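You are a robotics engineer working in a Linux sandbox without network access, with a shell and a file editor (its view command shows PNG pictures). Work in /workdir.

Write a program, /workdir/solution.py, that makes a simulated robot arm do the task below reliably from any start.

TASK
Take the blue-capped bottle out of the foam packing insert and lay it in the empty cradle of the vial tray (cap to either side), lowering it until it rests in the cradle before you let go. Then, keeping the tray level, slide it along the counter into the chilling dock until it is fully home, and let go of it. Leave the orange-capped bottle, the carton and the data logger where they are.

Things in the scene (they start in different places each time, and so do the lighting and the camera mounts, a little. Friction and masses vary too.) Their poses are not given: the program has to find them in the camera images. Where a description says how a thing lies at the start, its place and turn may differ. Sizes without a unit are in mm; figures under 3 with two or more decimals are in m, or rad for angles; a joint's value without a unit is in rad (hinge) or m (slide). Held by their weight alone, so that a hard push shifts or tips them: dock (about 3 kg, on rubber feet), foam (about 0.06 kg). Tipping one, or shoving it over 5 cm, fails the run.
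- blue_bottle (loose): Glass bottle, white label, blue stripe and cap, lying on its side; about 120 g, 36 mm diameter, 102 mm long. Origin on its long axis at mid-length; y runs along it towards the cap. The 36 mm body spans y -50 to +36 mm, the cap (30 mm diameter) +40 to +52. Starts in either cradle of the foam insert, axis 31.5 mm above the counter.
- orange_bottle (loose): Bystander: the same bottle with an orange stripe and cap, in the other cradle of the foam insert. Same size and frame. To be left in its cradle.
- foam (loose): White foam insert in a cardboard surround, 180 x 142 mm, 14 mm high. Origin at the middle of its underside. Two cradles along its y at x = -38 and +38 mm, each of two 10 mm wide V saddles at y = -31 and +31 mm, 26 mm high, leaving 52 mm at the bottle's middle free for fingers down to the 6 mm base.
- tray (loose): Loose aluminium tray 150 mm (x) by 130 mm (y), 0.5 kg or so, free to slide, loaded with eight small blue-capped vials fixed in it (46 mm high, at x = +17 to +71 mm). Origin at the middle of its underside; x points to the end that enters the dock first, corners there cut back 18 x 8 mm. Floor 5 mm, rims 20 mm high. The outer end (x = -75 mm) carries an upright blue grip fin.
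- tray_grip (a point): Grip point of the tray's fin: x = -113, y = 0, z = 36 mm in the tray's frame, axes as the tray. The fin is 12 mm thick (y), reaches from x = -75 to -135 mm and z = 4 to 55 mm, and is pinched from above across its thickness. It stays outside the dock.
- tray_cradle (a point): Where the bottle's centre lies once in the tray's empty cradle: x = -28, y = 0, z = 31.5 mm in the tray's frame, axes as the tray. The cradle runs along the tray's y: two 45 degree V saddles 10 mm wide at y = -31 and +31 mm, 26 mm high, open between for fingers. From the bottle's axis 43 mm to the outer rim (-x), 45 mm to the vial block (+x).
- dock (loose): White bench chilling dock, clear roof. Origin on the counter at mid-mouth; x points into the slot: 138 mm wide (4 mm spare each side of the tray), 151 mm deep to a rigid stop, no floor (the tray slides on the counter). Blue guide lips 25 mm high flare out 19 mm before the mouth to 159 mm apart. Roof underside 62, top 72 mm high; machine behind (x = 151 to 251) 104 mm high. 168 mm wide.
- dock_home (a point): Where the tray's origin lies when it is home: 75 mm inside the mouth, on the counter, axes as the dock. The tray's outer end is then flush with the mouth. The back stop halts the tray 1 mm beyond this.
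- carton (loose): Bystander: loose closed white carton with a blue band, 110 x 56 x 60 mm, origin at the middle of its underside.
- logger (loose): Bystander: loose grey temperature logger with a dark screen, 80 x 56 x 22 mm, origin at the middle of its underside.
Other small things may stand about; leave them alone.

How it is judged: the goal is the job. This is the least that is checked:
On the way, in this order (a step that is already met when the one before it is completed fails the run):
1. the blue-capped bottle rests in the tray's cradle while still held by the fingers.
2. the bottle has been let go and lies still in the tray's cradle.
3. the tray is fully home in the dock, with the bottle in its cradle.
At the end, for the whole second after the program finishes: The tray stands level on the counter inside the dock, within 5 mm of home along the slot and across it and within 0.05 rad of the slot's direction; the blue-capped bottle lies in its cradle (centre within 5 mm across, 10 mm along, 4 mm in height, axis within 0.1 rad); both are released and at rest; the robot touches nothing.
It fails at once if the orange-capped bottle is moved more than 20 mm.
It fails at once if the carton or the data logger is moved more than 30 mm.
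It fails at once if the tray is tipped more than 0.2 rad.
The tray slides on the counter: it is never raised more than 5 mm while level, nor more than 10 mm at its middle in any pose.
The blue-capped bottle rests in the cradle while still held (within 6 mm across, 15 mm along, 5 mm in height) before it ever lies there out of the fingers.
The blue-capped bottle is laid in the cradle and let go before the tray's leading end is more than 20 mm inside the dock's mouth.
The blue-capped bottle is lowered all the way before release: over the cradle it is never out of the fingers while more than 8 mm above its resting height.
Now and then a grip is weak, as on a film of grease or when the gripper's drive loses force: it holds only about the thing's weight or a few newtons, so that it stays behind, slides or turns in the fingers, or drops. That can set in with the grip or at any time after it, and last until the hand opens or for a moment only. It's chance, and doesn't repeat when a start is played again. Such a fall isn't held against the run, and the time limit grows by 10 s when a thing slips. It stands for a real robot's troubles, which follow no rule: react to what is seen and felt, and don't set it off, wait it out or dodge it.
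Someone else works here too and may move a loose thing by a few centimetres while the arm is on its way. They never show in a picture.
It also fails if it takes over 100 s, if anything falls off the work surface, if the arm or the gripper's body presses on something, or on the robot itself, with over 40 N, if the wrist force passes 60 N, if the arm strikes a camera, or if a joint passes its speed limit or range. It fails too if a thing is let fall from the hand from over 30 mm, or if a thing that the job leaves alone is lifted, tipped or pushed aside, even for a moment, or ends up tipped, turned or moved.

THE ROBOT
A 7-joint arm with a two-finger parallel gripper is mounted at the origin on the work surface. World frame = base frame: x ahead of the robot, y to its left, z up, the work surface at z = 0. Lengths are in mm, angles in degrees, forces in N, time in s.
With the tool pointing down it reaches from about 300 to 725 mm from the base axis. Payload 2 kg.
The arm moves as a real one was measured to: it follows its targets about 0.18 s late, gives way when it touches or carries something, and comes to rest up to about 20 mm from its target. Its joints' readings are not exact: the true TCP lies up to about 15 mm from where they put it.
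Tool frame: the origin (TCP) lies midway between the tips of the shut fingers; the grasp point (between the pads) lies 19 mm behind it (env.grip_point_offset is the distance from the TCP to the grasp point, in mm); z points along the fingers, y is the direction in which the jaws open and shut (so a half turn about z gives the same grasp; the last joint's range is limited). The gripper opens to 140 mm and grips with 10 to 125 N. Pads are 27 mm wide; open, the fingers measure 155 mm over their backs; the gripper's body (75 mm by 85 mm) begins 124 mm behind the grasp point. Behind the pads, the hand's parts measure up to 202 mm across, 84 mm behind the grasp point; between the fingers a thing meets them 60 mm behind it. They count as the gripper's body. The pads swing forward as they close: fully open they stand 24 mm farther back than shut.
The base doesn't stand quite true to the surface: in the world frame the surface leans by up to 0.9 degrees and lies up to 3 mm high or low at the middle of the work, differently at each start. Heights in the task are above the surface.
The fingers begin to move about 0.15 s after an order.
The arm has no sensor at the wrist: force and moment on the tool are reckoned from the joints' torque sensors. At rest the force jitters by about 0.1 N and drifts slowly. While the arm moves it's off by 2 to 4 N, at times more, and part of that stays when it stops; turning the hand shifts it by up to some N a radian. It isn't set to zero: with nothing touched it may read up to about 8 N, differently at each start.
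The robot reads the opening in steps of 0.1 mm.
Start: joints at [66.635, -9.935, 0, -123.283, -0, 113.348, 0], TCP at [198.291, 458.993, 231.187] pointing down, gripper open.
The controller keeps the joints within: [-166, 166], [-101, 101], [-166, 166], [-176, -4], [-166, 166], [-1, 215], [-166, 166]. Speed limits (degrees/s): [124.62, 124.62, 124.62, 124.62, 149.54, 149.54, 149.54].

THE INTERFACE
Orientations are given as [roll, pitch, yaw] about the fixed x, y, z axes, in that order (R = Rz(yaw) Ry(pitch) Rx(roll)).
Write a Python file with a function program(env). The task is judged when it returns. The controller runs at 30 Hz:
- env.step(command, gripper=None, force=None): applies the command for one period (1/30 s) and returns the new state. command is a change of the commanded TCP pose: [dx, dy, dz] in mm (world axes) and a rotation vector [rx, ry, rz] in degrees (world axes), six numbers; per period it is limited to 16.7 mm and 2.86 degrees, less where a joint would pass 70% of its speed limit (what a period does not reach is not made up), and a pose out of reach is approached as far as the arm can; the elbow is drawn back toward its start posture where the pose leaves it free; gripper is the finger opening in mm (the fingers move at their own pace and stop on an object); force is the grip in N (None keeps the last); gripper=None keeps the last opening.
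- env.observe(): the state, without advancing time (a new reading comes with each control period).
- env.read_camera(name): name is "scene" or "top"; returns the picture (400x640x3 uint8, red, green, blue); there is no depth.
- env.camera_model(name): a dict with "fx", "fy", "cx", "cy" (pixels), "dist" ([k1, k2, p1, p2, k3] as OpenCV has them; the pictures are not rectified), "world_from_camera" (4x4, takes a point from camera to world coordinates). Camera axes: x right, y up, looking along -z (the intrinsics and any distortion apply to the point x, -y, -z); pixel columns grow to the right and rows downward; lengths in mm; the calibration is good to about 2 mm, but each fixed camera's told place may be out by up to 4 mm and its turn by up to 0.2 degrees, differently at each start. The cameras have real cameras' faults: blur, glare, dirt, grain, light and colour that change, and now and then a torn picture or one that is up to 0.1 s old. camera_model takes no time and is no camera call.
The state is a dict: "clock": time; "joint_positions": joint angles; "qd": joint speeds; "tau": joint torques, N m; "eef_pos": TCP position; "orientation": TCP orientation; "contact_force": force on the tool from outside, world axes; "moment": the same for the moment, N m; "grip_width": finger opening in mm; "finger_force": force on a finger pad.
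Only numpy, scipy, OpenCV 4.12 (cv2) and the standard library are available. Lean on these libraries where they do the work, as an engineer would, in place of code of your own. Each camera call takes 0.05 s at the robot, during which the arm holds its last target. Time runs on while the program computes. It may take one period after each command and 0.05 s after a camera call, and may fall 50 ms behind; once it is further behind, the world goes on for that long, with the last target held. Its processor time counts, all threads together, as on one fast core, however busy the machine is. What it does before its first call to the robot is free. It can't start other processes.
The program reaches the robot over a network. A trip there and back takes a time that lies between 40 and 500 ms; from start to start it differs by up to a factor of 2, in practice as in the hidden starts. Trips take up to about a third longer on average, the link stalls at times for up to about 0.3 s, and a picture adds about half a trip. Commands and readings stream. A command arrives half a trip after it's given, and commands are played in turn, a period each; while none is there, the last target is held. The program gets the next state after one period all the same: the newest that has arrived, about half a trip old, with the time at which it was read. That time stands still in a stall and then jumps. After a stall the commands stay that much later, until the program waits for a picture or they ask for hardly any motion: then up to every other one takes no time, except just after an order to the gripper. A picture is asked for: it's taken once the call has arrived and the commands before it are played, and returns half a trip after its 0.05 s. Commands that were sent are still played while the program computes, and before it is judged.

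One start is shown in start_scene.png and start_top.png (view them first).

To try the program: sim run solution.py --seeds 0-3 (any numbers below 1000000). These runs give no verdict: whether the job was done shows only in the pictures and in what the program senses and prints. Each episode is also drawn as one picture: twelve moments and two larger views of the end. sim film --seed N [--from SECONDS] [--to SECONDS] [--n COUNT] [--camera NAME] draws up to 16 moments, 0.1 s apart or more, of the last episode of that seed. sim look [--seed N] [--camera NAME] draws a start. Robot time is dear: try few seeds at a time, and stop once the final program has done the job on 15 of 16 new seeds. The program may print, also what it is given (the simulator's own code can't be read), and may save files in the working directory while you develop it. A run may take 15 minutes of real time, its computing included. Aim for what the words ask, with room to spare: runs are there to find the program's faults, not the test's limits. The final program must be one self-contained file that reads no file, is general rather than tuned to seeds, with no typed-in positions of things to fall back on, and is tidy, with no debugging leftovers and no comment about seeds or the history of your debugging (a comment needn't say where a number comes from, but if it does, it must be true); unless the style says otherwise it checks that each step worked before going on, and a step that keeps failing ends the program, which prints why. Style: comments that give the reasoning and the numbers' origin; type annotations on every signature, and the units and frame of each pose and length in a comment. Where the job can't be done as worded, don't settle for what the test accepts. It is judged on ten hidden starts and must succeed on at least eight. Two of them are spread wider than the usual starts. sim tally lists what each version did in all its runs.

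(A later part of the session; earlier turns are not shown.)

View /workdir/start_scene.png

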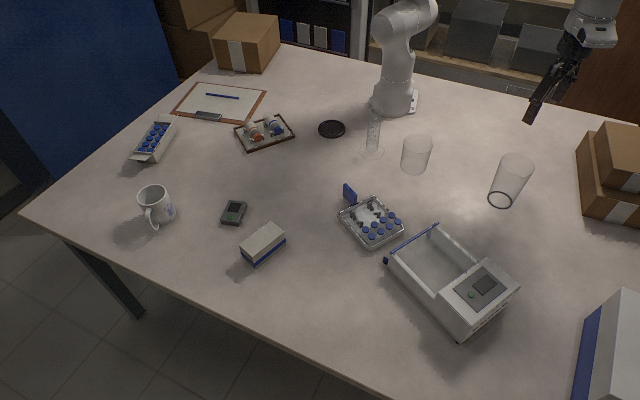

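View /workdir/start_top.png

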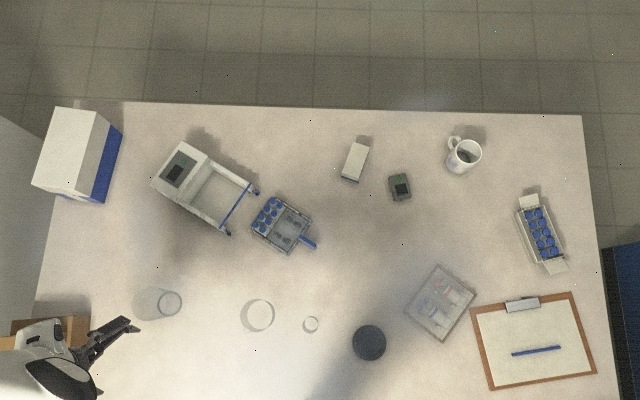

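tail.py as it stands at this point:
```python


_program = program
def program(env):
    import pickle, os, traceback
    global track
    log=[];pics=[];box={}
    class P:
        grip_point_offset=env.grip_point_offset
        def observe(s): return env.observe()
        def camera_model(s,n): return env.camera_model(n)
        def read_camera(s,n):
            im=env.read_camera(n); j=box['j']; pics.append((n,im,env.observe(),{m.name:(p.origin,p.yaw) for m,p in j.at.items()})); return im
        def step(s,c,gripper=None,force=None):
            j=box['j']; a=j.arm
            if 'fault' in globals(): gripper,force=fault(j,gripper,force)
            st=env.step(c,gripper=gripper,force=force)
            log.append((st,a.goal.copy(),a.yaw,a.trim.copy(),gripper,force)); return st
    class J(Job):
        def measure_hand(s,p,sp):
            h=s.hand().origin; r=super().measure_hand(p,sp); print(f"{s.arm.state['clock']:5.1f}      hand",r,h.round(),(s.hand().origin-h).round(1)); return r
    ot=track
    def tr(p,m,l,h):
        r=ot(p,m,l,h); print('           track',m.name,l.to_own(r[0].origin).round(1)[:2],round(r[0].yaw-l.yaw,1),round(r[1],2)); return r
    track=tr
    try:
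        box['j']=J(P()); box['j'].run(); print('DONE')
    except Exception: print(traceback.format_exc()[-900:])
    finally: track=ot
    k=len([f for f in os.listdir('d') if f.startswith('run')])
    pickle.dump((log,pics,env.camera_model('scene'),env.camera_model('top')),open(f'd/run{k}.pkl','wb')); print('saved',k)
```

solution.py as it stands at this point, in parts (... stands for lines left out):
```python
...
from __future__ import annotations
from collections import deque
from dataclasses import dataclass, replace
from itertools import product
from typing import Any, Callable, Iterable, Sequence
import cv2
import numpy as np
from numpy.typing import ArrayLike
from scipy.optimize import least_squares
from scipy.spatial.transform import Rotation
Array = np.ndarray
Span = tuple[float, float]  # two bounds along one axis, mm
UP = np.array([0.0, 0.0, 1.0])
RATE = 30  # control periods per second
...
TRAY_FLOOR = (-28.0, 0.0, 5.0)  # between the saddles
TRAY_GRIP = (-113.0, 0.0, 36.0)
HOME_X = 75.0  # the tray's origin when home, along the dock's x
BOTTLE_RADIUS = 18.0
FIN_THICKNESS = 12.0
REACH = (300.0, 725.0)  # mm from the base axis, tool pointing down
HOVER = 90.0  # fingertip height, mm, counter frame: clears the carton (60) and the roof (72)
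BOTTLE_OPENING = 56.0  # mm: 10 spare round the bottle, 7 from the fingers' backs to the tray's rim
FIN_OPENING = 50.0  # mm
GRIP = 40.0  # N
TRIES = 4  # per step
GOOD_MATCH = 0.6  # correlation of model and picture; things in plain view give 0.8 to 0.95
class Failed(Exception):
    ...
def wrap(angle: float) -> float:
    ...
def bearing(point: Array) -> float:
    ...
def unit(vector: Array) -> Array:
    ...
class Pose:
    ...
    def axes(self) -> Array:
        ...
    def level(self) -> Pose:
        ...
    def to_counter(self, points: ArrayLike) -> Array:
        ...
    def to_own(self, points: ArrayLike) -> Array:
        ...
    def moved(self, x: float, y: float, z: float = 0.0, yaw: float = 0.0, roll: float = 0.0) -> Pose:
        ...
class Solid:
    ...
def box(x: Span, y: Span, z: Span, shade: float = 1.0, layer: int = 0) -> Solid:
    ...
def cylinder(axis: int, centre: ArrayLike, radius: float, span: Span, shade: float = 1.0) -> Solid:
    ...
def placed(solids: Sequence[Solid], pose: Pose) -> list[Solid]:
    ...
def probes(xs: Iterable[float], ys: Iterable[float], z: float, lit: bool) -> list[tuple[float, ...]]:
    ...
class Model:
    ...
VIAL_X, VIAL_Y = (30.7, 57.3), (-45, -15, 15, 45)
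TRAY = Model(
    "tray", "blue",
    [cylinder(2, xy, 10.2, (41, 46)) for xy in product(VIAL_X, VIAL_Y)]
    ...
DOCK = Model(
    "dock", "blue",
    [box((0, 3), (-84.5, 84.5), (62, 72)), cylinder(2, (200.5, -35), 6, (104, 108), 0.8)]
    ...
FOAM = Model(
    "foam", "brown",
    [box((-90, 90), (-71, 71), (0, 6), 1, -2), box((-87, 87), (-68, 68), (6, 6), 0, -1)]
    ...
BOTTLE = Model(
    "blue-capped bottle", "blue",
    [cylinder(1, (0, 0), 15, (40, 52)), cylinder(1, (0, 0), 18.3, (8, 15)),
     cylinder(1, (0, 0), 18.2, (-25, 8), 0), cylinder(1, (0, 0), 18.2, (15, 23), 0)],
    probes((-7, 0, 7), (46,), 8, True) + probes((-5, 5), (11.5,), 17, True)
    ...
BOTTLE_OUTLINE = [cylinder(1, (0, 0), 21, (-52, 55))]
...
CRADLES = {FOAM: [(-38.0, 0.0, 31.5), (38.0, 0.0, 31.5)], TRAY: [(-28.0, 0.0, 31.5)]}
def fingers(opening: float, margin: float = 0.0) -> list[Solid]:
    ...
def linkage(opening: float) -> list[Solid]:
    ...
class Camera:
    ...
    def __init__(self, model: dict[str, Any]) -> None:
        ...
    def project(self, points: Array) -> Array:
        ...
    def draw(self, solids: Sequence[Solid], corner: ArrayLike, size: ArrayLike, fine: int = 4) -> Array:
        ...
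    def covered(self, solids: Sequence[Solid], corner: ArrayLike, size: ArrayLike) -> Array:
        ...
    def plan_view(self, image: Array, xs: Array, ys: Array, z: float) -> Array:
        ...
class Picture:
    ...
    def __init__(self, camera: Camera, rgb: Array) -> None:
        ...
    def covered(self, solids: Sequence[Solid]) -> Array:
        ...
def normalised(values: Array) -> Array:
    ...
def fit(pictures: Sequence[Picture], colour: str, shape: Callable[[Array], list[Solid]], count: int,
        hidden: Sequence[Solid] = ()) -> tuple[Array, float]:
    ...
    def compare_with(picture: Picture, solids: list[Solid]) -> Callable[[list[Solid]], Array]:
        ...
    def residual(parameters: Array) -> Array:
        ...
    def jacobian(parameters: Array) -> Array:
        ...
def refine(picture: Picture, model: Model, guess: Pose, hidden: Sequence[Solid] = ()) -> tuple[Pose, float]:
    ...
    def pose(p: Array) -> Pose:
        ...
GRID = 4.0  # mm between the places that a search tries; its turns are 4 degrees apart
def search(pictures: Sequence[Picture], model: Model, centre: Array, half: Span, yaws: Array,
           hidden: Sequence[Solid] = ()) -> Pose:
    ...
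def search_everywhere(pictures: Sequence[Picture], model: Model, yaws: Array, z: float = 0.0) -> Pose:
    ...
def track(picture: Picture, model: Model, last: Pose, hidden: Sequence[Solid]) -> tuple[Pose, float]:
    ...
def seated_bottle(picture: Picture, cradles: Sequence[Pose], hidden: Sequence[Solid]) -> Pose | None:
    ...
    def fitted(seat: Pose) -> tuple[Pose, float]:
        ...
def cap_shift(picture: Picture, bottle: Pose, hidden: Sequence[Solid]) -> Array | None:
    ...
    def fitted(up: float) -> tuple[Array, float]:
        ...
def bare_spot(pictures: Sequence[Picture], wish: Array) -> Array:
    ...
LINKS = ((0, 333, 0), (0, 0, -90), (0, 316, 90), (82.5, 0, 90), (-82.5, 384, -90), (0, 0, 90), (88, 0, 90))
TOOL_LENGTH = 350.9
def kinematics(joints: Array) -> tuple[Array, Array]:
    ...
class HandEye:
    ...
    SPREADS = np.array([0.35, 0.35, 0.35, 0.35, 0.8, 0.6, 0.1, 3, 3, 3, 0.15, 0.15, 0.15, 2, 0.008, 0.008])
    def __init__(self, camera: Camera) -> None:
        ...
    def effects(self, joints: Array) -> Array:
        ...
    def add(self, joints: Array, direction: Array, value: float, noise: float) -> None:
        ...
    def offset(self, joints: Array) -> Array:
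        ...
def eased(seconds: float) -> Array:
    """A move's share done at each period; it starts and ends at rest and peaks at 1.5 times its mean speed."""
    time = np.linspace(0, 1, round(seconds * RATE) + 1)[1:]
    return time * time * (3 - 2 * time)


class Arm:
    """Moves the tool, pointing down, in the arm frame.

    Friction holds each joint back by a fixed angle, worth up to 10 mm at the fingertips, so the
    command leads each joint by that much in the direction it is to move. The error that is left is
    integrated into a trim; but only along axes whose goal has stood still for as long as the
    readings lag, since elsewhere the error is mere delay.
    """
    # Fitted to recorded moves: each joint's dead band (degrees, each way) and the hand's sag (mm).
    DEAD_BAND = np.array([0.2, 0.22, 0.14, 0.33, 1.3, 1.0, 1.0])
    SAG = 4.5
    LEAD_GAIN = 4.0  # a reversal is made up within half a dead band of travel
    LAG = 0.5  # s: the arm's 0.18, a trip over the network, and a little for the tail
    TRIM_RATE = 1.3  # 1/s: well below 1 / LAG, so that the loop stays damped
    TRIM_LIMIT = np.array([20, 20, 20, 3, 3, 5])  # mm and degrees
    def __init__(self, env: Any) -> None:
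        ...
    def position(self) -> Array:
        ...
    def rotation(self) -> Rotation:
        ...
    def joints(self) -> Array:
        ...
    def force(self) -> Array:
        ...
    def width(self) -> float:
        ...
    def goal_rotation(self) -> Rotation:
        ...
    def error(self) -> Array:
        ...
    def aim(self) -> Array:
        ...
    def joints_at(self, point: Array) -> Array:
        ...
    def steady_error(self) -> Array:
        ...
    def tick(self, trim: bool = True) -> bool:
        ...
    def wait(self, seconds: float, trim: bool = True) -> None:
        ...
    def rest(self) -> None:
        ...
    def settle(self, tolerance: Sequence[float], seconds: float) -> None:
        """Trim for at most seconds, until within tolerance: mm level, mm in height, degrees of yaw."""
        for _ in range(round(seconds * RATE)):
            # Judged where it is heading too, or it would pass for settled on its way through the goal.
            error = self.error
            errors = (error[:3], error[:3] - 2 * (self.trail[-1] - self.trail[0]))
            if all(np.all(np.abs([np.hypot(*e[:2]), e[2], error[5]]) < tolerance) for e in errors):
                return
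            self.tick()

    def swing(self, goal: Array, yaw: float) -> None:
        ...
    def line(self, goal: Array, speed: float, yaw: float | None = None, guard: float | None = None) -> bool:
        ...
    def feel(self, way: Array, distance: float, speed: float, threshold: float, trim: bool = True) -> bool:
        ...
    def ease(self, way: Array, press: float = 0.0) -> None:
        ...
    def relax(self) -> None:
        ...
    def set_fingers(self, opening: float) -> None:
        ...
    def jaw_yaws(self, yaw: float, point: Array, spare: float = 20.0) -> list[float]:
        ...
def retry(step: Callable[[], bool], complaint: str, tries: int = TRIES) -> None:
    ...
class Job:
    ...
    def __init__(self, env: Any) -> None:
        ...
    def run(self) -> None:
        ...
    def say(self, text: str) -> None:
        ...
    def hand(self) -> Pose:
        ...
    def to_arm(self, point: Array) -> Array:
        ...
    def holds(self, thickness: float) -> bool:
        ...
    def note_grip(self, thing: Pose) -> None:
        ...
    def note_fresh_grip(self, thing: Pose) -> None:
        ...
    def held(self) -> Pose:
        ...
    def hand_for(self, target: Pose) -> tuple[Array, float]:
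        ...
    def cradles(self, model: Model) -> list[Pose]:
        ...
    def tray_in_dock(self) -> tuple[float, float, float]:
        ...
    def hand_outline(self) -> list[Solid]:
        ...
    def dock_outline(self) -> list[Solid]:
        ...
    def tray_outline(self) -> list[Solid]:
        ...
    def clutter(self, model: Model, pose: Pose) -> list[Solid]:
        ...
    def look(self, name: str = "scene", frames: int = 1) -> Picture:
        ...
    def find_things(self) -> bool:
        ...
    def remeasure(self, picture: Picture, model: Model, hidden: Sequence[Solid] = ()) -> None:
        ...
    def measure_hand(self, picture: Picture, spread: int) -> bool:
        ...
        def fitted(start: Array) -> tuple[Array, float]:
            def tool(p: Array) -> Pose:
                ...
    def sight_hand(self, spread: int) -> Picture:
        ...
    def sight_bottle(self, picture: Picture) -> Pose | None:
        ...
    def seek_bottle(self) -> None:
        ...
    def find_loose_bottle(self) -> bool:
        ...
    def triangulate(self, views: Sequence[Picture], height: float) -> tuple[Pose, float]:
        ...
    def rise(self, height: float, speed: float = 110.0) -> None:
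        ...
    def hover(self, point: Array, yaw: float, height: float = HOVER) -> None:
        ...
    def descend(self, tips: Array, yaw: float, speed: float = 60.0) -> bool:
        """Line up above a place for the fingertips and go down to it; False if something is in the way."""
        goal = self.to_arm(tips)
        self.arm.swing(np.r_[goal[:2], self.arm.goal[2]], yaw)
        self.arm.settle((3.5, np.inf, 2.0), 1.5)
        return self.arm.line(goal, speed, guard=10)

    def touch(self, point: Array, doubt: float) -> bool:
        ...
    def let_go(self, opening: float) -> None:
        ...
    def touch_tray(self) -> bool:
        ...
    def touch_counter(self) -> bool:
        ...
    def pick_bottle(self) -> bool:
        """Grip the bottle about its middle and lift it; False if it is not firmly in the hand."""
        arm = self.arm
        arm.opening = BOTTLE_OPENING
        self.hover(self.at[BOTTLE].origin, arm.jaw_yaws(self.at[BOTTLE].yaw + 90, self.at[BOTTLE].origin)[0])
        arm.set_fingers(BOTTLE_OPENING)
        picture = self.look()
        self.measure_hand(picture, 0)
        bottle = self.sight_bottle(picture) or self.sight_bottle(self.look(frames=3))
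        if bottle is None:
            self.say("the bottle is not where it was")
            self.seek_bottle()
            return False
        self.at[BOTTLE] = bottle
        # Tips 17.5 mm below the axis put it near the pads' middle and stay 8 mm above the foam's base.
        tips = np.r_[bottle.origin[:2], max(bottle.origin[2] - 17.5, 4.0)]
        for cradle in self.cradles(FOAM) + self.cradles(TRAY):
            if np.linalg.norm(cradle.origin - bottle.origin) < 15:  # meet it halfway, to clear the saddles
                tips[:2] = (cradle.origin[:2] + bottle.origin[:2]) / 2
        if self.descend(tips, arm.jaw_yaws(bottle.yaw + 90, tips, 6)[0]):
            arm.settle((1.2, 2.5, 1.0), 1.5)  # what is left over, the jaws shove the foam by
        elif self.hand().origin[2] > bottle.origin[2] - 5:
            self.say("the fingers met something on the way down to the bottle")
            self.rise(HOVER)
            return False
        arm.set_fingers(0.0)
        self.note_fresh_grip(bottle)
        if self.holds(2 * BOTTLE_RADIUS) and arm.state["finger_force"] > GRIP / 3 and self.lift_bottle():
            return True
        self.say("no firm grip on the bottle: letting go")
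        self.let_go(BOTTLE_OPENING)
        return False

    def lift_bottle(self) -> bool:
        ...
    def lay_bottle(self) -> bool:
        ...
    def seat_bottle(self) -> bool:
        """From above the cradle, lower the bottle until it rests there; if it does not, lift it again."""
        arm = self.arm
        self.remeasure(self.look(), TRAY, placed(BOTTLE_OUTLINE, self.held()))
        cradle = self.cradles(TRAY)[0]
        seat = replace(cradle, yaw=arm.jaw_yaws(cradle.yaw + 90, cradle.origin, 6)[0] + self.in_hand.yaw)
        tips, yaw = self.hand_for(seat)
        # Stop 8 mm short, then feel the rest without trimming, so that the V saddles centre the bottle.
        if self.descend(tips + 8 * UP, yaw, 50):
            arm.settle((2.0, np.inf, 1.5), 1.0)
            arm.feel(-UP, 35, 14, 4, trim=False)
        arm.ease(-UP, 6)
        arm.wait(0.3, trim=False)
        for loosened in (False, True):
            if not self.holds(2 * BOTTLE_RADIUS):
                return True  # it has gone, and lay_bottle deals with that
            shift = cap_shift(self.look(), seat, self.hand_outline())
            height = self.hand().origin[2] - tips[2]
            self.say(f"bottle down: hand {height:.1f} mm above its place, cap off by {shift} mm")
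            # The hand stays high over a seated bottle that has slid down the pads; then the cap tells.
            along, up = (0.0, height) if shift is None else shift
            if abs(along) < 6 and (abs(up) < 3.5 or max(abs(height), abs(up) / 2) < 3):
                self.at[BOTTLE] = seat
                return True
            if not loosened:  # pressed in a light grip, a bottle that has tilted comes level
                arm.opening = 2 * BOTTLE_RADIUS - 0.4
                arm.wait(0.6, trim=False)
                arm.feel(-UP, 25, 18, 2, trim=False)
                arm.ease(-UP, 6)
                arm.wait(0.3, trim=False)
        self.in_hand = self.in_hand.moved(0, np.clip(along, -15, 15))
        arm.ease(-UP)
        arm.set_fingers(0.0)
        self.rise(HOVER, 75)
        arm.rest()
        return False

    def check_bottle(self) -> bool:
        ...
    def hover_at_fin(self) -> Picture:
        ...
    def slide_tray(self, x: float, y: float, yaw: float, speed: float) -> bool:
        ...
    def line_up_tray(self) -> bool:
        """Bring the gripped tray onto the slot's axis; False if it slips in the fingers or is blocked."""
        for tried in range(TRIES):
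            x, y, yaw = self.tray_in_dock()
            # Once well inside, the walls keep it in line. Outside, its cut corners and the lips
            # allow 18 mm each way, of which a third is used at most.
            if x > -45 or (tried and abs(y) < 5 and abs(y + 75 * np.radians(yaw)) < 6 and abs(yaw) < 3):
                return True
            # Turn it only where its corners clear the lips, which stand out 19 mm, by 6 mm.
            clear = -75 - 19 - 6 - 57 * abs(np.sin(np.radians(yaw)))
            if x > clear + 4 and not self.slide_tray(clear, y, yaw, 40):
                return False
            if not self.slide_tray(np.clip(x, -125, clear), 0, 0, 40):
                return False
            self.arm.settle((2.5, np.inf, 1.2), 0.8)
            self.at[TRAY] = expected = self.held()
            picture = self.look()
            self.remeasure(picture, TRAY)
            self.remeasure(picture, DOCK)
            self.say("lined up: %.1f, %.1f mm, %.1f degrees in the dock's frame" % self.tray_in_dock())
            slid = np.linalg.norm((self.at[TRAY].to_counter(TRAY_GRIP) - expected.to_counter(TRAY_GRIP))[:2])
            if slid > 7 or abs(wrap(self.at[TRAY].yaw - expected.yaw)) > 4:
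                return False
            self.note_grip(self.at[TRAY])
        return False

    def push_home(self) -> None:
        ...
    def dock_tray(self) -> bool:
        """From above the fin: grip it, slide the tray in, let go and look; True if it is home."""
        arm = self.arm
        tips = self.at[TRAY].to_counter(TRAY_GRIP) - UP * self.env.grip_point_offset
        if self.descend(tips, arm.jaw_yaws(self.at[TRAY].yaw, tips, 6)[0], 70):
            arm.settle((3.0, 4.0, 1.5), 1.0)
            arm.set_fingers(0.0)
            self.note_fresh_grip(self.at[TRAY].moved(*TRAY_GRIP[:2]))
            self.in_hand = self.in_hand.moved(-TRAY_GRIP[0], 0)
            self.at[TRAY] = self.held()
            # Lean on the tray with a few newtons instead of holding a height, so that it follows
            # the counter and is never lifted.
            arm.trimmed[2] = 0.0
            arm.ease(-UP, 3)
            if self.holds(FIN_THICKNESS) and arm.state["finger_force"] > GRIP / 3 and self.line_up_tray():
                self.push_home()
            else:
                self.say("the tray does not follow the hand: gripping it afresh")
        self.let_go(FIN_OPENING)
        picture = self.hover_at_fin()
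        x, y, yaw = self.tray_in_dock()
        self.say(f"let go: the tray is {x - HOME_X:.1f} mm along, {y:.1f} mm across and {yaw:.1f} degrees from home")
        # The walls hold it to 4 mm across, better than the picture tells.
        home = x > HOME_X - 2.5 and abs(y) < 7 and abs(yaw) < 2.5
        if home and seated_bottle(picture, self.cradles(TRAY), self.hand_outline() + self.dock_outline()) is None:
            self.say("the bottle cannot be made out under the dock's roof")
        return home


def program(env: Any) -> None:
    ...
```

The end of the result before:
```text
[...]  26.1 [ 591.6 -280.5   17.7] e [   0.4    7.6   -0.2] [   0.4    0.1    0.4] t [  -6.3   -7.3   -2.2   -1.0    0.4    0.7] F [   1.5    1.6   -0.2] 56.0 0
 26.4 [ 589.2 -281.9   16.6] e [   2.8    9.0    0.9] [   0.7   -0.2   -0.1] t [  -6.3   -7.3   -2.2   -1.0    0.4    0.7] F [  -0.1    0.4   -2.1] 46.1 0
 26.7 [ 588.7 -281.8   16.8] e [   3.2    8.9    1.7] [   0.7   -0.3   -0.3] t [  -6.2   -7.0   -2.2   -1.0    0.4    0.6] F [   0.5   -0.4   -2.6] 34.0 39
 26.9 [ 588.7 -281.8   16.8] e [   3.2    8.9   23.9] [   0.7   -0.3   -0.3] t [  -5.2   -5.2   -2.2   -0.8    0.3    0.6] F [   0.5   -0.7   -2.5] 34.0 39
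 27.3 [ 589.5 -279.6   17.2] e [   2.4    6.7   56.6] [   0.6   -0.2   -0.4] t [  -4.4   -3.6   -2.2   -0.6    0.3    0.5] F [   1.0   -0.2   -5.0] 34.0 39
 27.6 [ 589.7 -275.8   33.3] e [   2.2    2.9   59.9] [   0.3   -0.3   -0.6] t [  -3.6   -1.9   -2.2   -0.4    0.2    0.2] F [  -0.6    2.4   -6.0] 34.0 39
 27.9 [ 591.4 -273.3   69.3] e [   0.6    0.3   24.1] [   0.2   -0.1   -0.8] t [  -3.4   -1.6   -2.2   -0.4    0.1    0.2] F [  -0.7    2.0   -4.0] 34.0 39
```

```bash
cd /workdir; cat > q5.py <<'E'
import solution as S, numpy as np, pickle,sys
from scipy.spatial.transform import Rotation as R
np.set_printoptions(suppress=True,linewidth=220,formatter={'float':lambda x:f'{x:6.2f}'})
log=pickle.load(open('d/run7.pkl','rb'))[0];lead=np.zeros(7);last=None;C=[]
for s,g,y,t,gr,f in log:
    J=S.kinematics(s['joint_positions'])[1];aim=np.r_[g,0,0,y]+t
    if last is not None: lead=np.clip(lead+4*np.linalg.pinv(J)@(aim-last),-S.Arm.DEAD_BAND,S.Arm.DEAD_BAND)
    last=aim;ex=t+J@lead;C.append((g+ex[:3],R.from_rotvec(ex[3:],degrees=True)*R.from_euler('xz',[180,y],degrees=True),lead))
for i in range(10,len(log),5):
    s=log[i][0]
    if 21<s['clock']<28:
        J=S.kinematics(s['joint_positions'])[1];c=C[i-10];e=np.r_[c[0]-s['eef_pos'],(c[1]*R.from_euler('xyz',s['orientation'],degrees=True).inv()).as_rotvec(degrees=True)]
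        print(f"{s['clock']:.1f}",s['joint_positions'],'dq',np.linalg.pinv(J)@e,'lead',c[2][[0,2,4,5]])
E
python3 q5.py
```

```text
21.0 [-19.94  23.09  -6.27 -101.81   2.51 124.46 -93.46] dq [ -0.44   0.77   0.55   1.41   1.05  -1.33  -1.29] lead [ -0.20  -0.14   1.30  -1.00]
21.2 [-19.94  23.27  -6.02 -101.48   2.51 124.30 -93.46] dq [ -0.55   0.57   0.43   1.04   1.02  -1.12  -1.30] lead [ -0.20  -0.14   1.30  -1.00]
21.4 [-19.97  23.27  -5.86 -101.41   2.51 124.29 -93.46] dq [ -0.61   0.55   0.36   0.95   1.00  -1.08  -1.30] lead [ -0.20  -0.14   1.30  -1.00]
22.1 [-21.11  23.27  -4.64 -101.40   2.51 124.29 -93.46] dq [ -0.40   0.52   0.20   0.94   0.48  -1.07  -0.97] lead [ -0.20  -0.14   1.30  -1.00]
22.1 [-21.11  23.27  -4.63 -101.40   2.51 124.29 -93.46] dq [ -0.40   0.52   0.20   0.94   0.47  -1.07  -0.97] lead [ -0.20  -0.14   1.30  -1.00]
22.4 [-21.12  23.27  -4.62 -101.40   2.51 124.29 -93.46] dq [ -0.27   0.52   0.25   0.94   0.45  -1.07  -0.78] lead [ -0.09  -0.10   1.28  -1.00]
22.6 [-21.12  23.27  -4.55 -101.39   2.51 124.29 -93.46] dq [  0.13   0.45   0.33   0.97   0.24  -1.09  -0.23] lead [  0.20   0.04   1.11  -1.00]
22.8 [-21.12  23.27  -4.02 -101.32   2.51 124.29 -93.46] dq [ -0.06   0.35   0.03   0.94  -0.07  -1.12  -0.29] lead [  0.20   0.04   0.95  -1.00]
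22.9 [-21.12  23.27  -3.88 -101.28   2.51 124.29 -93.46] dq [  0.03   0.18  -0.08   0.98  -0.43  -1.17  -0.26] lead [  0.20   0.09   0.64  -1.00]
23.1 [-21.12  23.27  -3.81 -101.05   2.51 124.29 -93.46] dq [  0.14   0.59  -0.21   0.36  -0.78   0.16  -0.08] lead [  0.20   0.09   0.35   0.07]
23.3 [-21.12  23.28  -3.74 -100.97   2.48 124.29 -93.46] dq [  0.10   1.17  -0.33  -0.48  -0.90   2.13  -0.06] lead [  0.18   0.03   0.25   1.00]
23.4 [-21.20  23.57  -3.72 -100.98   2.27 124.39 -93.46] dq [  0.04   1.76  -0.38  -1.08  -0.85   3.55  -0.03] lead [  0.14  -0.06   0.16   1.00]
23.6 [-21.44  24.56  -3.65 -101.32   2.06 125.71 -93.46] dq [  0.03   1.90  -0.39  -1.30  -0.81   3.91   0.01] lead [  0.06  -0.14   0.10   1.00]
23.8 [-21.67  25.70  -3.61 -101.84   1.88 127.31 -93.46] dq [  0.03   1.97  -0.36  -1.23  -0.67   3.97   0.07] lead [ -0.05  -0.14   0.11   1.00]
24.0 [-21.93  27.03  -3.55 -102.39   1.77 129.12 -93.46] dq [  0.08   1.72  -0.30  -1.02  -0.50   3.59   0.22] lead [ -0.13  -0.14   0.21   1.00]
24.1 [-22.06  27.69  -3.50 -102.62   1.76 130.00 -93.46] dq [  0.16   1.74  -0.22  -1.08  -0.32   3.72   0.44] lead [ -0.12  -0.09   0.39   1.00]
24.2 [-22.28  28.81  -3.33 -103.00   1.76 131.49 -93.46] dq [  0.40   0.73  -0.11  -0.82  -0.20   2.57   0.81] lead [  0.00   0.03   0.56   1.00]
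24.5 [-22.36  29.40  -3.00 -103.20   1.76 132.32 -93.21] dq [  0.53  -0.21  -0.05  -0.75  -0.13   1.86   0.98] lead [  0.20   0.14   0.74   1.00]
24.6 [-22.36  29.41  -2.74 -103.21   1.76 132.52 -92.94] dq [  0.39  -0.22  -0.18  -0.74  -0.25   1.66   0.81] lead [  0.20   0.14   0.74   1.00]
24.8 [-22.36  29.41  -2.47 -103.21   1.76 132.71 -92.68] dq [  0.30  -0.17  -0.23  -0.84  -0.16   1.65   0.85] lead [  0.20   0.14   0.91   1.00]
24.9 [-22.36  29.41  -2.39 -103.21   1.76 132.73 -92.52] dq [  0.25  -0.35  -0.21  -0.92  -0.13   1.70   0.78] lead [  0.20   0.14   0.98   1.00]
25.1 [-22.36  29.41  -2.31 -103.21   1.76 132.84 -92.24] dq [  0.13  -0.40  -0.21  -1.01  -0.22   1.62   0.35] lead [  0.17   0.13   0.95   1.00]
25.3 [-22.38  29.41  -2.22 -103.21   1.76 132.92 -92.17] dq [ -0.02  -0.43  -0.29  -1.08  -0.35   1.55   0.01] lead [  0.08   0.09   0.88   1.00]
25.5 [-22.48  29.41  -2.17 -103.21   1.76 132.92 -92.17] dq [ -0.18  -0.48  -0.34  -1.17  -0.55   1.55  -0.52] lead [ -0.09   0.04   0.75   1.00]
25.6 [-22.67  29.41  -2.15 -103.21   1.76 132.92 -92.17] dq [ -0.27  -0.53  -0.32  -1.25  -0.84   1.45  -1.23] lead [ -0.20  -0.02   0.58   0.92]
25.8 [-22.88  29.41  -2.13 -103.21   1.61 132.92 -92.17] dq [ -0.23  -0.58  -0.32  -1.33  -1.03   1.30  -1.45] lead [ -0.20  -0.11   0.38   0.80]
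25.8 [-22.92  29.41  -2.13 -103.21   1.56 132.92 -92.17] dq [ -0.21  -0.62  -0.39  -1.42  -1.27   1.16  -1.61] lead [ -0.20  -0.14   0.14   0.69]
26.1 [-23.33  29.41  -2.09 -103.29   0.91 132.92 -92.56] dq [ -0.00  -0.68  -0.22  -1.46  -1.08   1.04  -1.26] lead [ -0.20  -0.13  -0.12   0.57]
26.3 [-23.38  29.41  -2.09 -103.37   0.64 132.92 -92.68] dq [ -0.01  -0.68  -0.15  -1.38  -0.87   1.05  -1.10] lead [ -0.20  -0.13  -0.12   0.57]
26.4 [-23.38  29.41  -2.09 -103.44   0.41 132.92 -92.78] dq [ -0.06  -0.68  -0.10  -1.30  -0.67   1.04  -0.99] lead [ -0.20  -0.13  -0.12   0.57]
26.6 [-23.38  29.33  -2.07 -103.53   0.33 132.90 -92.85] dq [ -0.07  -0.60  -0.10  -1.22  -0.60   1.05  -0.91] lead [ -0.20  -0.13  -0.12   0.57]
26.8 [-23.38  29.33  -2.07 -103.53   0.32 132.90 -92.85] dq [ -0.08  -0.60  -0.09  -1.21  -0.59   1.05  -0.92] lead [ -0.20  -0.13  -0.12   0.57]
26.9 [-23.40  29.33  -2.05 -103.53   0.31 132.90 -92.85] dq [ -0.08  -0.60  -0.09  -1.21  -0.58   1.05  -0.91] lead [ -0.20  -0.13  -0.12   0.57]
27.1 [-23.45  29.33  -1.99 -103.53   0.28 132.90 -92.85] dq [ -0.09  -0.93   0.15  -0.78  -0.16  -0.95  -0.85] lead [ -0.20   0.06   0.24  -1.00]
27.3 [-23.55  29.30  -1.77 -103.53   0.28 132.86 -92.85] dq [ -0.21  -2.05   0.31  -0.22   0.35  -2.32  -0.70] lead [ -0.20   0.14   0.77  -1.00]
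27.4 [-23.57  29.11  -1.54 -103.53   0.28 132.62 -92.85] dq [ -0.18  -3.49   0.05   0.10   0.01  -4.00  -0.58] lead [ -0.08  -0.01   0.55  -1.00]
27.6 [-23.60  27.73  -1.41 -103.33   0.28 130.93 -92.85] dq [ -0.19  -3.60   0.23   0.56   0.49  -4.48  -0.35] lead [ -0.03   0.14   0.98  -1.00]
27.8 [-23.65  26.18  -1.32 -102.81   0.28 128.90 -92.85] dq [ -0.13  -3.14   0.29   0.77   0.84  -4.28   0.14] lead [  0.07   0.14   1.30  -1.00]
28.0 [-23.67  24.38  -1.09 -102.12   0.28 126.51 -92.83] dq [ -0.13  -1.78   0.15   0.61   0.93  -2.84   0.62] lead [  0.10   0.14   1.30  -1.00]
```

```bash
cd /workdir; cat > p5.py <<'E'
s=open('solution.py').read()
def rep(a,b,n=1):
    global s
    assert s.count(a)==n,(s.count(a),a); s=s.replace(a,b)
rep('''    # Fitted to recorded moves: each joint's dead band (degrees, each way) and the hand's sag (mm).
    DEAD_BAND = np.array([0.2, 0.22, 0.14, 0.33, 1.3, 1.0, 1.0])
''','''    # Fitted to recorded moves: the joints' dead bands (degrees, each way) and the hand's sag (mm).
    # Joints 1, 3 and 5 get no lead: they share the sideways motion with the elbow's own drift, so
    # which way each of them will turn cannot be told from the goal.
    DEAD_BAND = np.array([0.0, 0.22, 0.0, 0.33, 0.0, 1.0, 1.0])
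''')
rep('''until within tolerance: mm level, mm in height, degrees of yaw."""''','''until within tolerance: mm along the tool's x, y and z, degrees of yaw."""''')
rep('''            errors = (error[:3], error[:3] - 2 * (self.trail[-1] - self.trail[0]))
            if all(np.all(np.abs([np.hypot(*e[:2]), e[2], error[5]]) < tolerance) for e in errors):
''','''            errors = self.goal_rotation.inv().apply([error[:3], error[:3] - 2 * (self.trail[-1] - self.trail[0])])
            if np.all(np.abs(np.c_[errors, [error[5]] * 2]) < tolerance):
''')
rep('settle((3.5, np.inf, 2.0), 1.5)','settle((4.0, 4.0, np.inf, 2.0), 2.0)')
rep('settle((1.2, 2.5, 1.0), 1.5)  # what is left over, the jaws shove the foam by','settle((2.5, 1.2, 2.5, 1.2), 2.5)  # the jaws shove the foam by what is left across them')
rep('settle((2.0, np.inf, 1.5), 1.0)','settle((2.0, 2.5, np.inf, 1.5), 1.5)')
rep('settle((2.5, np.inf, 1.2), 0.8)','settle((5.0, 2.5, np.inf, 1.2), 0.8)')
rep('settle((3.0, 4.0, 1.5), 1.0)','settle((4.0, 3.0, 4.0, 1.5), 1.0)')
rep('''            arm.ease(-UP, 3)''','''            arm.ease(-UP, 5)''')
open('solution.py','w').write(s)
E
python3 p5.py
sed -i "s|k=len(\[f for f in os.listdir('d') if f.startswith('run')\])|k=1+max(int(f[3:-4]) for f in os.listdir('d') if f.startswith('run') and f[3].isdigit())|" tail.py
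python3 - <<'E'
s=open('/workdir/tail.py').read()
s=s.replace("    ot=track\n","""        def descend(s,tips,yaw,speed=60.):
            n=len(log); r=super().descend(tips,yaw,speed); a=s.arm
            E=np.array([a.goal_rotation.inv().apply(a.goal-l[0]['eef_pos']) for l in log[n:] if l[0]['eef_pos'][2]<60]+[[0,0,0]])
            print(f"{a.state['clock']:5.1f}      descend",r,'wander',np.abs(E[:,:2]).max(0).round(1)); return r
        def note_fresh_grip(s,t):
            a=s.arm; print(f"{a.state['clock']:5.1f}      gripped err",a.goal_rotation.inv().apply(a.error[:3]).round(1),a.error[3:].round(1),round(a.width,1),round(a.state['finger_force'])); super().note_fresh_grip(t)
    ot=track
""")
open('/workdir/tail.py','w').write(s)
E
cat solution.py tail.py > dev.py; sim run dev.py --seeds 0; sim run dev.py --seeds 8-9; sim tally | tail -2
```

```text
seed 0: ran (56.96 s, 1.8 s of it while the program computed)
  peaks (forces smoothed over 0.04 s; joint_speed as a share of its limit): {'wrist_N': 9.72, 'joint_speed': 0.66}
  printed:
      1.6 s  tray at [525. 169.] mm, 53.2 degrees, match 0.94
      1.6 s  dock at [625. 239.] mm, 46.6 degrees, match 0.93
      1.6 s  foam at [ 549. -251.] mm, 157.2 degrees, match 0.98
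      6.0      hand True [512. 143. 124.] [-8.6  6.8  4.4]
               track tray [ 0. -0.] 0.0 0.91
      9.5      descend True wander [5.1 6.2]
     15.1      descend True wander [6.2 3.8]
     16.1      hand True [435. -78.  19.] [ 3.7 -4.3  1.2]
     18.3 s  the fingertips are [-13.1   3.7  -3.9] mm from their reading
     20.8      hand True [ 579. -265.   86.] [ 0.  -0.6  0.1]
               track foam [-0.1  0.1] 0.1 0.97
     23.0      descend True wander [2.1 2.8]
     26.4      gripped err [-2.7  1.5 -0.6] [-0.5  0.2 -0.2] 34.0 40
     28.4 s  bottle lifted [-0.3 -0. ]
               track tray [ 0.9 -0.2] -0.1 0.94
     34.4      descend True wander [1.2 5.5]
     37.4 s  bottle down: hand -0.9 mm above its place, cap off by [1.7 1.5] mm
     41.6      hand True [459.  80.  91.] [0.  0.2 0. ]
               track tray [-0.5 -0.3] -0.1 0.92
               track dock [0. 0.] 0.0 0.94
     41.6 s  the bottle lies [0.  0.5 0. ] mm from the cradle's middle
     43.4      descend True wander [4.5 3.2]
     44.2      gripped err [-2.1 -0.4  4.7] [-0.2  0.6  0.6] 10.6 39
               track tray [ 1.2 -4.2] -1.5 0.96
               track dock [0. 0.] 0.0 0.94
     46.3 s  lined up: -117.2, -1.5 mm, -1.6 degrees in the dock's frame
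     55.3      hand True [604. 216.  90.] [ 0.2  0.2 -0.1]
               track tray [-5.5 -1.3] -0.2 0.86
               track dock [ 0.3 -0.2] 0.1 0.93
     55.3 s  let go: the tray is 0.6 mm along, -0.5 mm across and -0.5 degrees from home
    DONE
    saved 8
seed 0 drawn, picture: /workdir/pics/film_22_0.png
1 run
seed 8: ran (78.43 s, 3.34 s of it while the program computed)
  peaks (forces smoothed over 0.04 s; joint_speed as a share of its limit): {'wrist_N': 12.92, 'joint_speed': 0.61}
  printed:
      1.7 s  tray at [505. 279.] mm, 59.2 degrees, match 0.91
      1.7 s  dock at [551. 389.] mm, 63.9 degrees, match 0.95
      1.7 s  foam at [ 431. -387.] mm, 155.0 degrees, match 0.94
      6.7      hand True [493. 255. 123.] [-0.4  5.3  0.5]
               track tray [0. 0.] 0.0 0.92
      9.9      descend True wander [5.3 4.6]
     16.2      descend True wander [2.9 4.7]
     17.4      hand True [ 394. -184.   19.] [ 1.5 -0.5 -0.1]
     19.7 s  the fingertips are [ 0.4  3.8 -2.9] mm from their reading
     22.1      hand True [ 390. -372.   90.] [ 1.4  1.3 -0.5]
               track foam [0. 0.] 0.0 0.94
     24.6      descend True wander [2.1 2.5]
     27.2      gripped err [-1.4  0.2 -1.3] [-0.3  0.2  0.2] 34.1 39
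     29.2 s  bottle lifted [-0.3  2.5]
               track tray [0.7 0.1] -0.4 0.93
     35.2      descend True wander [3.1 2.9]
     38.6 s  bottle down: hand -0.1 mm above its place, cap off by [6.  2.2] mm
     40.7 s  bottle down: hand -0.8 mm above its place, cap off by [7. 3.] mm
               track tray [-0.9 -0.4] -0.7 0.93
     46.4      descend True wander [3.4 3.9]
     49.2 s  bottle down: hand 0.4 mm above its place, cap off by [-6.6  0.5] mm
     51.1 s  bottle down: hand -0.2 mm above its place, cap off by [-6.8 -0.7] mm
               track tray [ 3.2 -1.8] -2.4 0.94
     56.9      descend True wander [1.2 1.8]
     59.4 s  bottle down: hand 0.1 mm above its place, cap off by [ 1.6 -1.1] mm
     63.5      hand True [447. 191.  91.] [ 0.4  0.  -0. ]
               track tray [ 2.9 -1.1] -2.1 0.94
               track dock [ 0.2 -0.5] 0.1 0.93
     63.5 s  the bottle lies [-0.  -2.5  0. ] mm from the cradle's middle
     65.8      descend True wander [5.6 2.6]
     66.8      gripped err [-2.5  0.4  3.3] [-0.2  0.5 -0.6] 10.7 40
               track tray [ 0.5 -5.4] -1.4 0.94
               track dock [-0.  0.] 0.0 0.93
     68.3 s  lined up: -112.7, -3.1 mm, -1.5 degrees in the dock's frame
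     76.8      hand False [537. 355.  91.] [0. 0. 0.]
               track tray [-1.   0.2] -0.2 0.9
               track dock [-0.1  0.7] 0.1 0.91
     76.8 s  let go: the tray is -1.4 mm along, 0.5 mm across and -0.4 degrees from home
    DONE
    saved 10
seed 9: ran (66.19 s, 2.9 s of it while the program computed)
  peaks (forces smoothed over 0.04 s; joint_speed as a share of its limit): {'wrist_N': 9.79, 'joint_speed': 0.58}
  printed:
      1.4 s  tray at [517. 239.] mm, 76.5 degrees, match 0.95
      1.4 s  dock at [592. 339.] mm, 63.8 degrees, match 0.90
      1.4 s  foam at [ 531. -363.] mm, 143.0 degrees, match 0.98
      5.8      hand True [514. 210. 123.] [-4.5  8.9  2.9]
               track tray [0. 0.] 0.0 0.94
      9.1      descend True wander [3.2 6.5]
     15.5      descend True wander [1.7 2.2]
     16.3      hand True [ 612. -204.   17.] [ 2.5  1.4 -0.5]
     18.3 s  the fingertips are [-1.9 11.5 -3.8] mm from their reading
     20.5      hand False [ 555. -386.   89.] [0. 0. 0.]
               track foam [ 0.1 -0.3] -0.1 0.97
     22.9      descend True wander [1.5 4.1]
     25.2      gripped err [-0.3  0.4  0.6] [-0.1  0.2  0.2] 34.0 40
     29.6 s  no firm grip on the bottle: letting go
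     32.1      hand False [ 560. -385.   91.] [0. 0. 0.]
               track foam [ 2.3 -0.2] -0.2 0.97
     33.9      descend True wander [0.9 2.6]
     37.1      gripped err [-0.4 -2.4  1.7] [ 0.1  0.3 -0.5] 33.9 40
     39.0 s  bottle lifted [2.2 2.1]
               track tray [ 0.8 -0.4] 0.3 0.94
     44.5      descend True wander [4.1 4. ]
     47.1 s  bottle down: hand -0.2 mm above its place, cap off by [-0.6 -1. ] mm
     50.8      hand True [490. 132.  91.] [ 0.2 -0.2 -0. ]
               track tray [-0.4  0.2] -0.2 0.95
               track dock [0. 0.] 0.0 0.89
     50.8 s  the bottle lies [0.  0.9 0. ] mm from the cradle's middle
     52.5      descend True wander [1.7 6.2]
     53.3      gripped err [-1.6 -1.2  4. ] [-0.5  0.5  0.6] 10.7 40
               track tray [ 0.8 -5. ] -2.1 0.94
               track dock [0. 0.] 0.0 0.9
     54.9 s  lined up: -117.7, -4.3 mm, -1.3 degrees in the dock's frame
               track tray [-0.1 -0.8] -0.2 0.94
               track dock [0. 0.] 0.0 0.9
     56.0 s  lined up: -117.9, -3.6 mm, -0.8 degrees in the dock's frame
     64.3      hand True [575. 304.  91.] [ 0.5 -0.4 -0.1]
               track tray [-0.9 -0.8] -0.1 0.89
               track dock [-0.1 -0.8] 0.1 0.88
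     64.3 s  let go: the tray is -1.1 mm along, 0.4 mm across and -0.5 degrees from home
    DONE
    saved 9
seed 8 drawn, picture: /workdir/pics/film_24_8.png
seed 9 drawn, picture: /workdir/pics/film_24_9.png
2 run
version 8, dev.py: 3 runs, on seeds 0,8-9; peak wrist force 13 N, highest fall 0 mm, largest shift of a thing to be left alone 3 mm
The program as it stands hasn't run.
```

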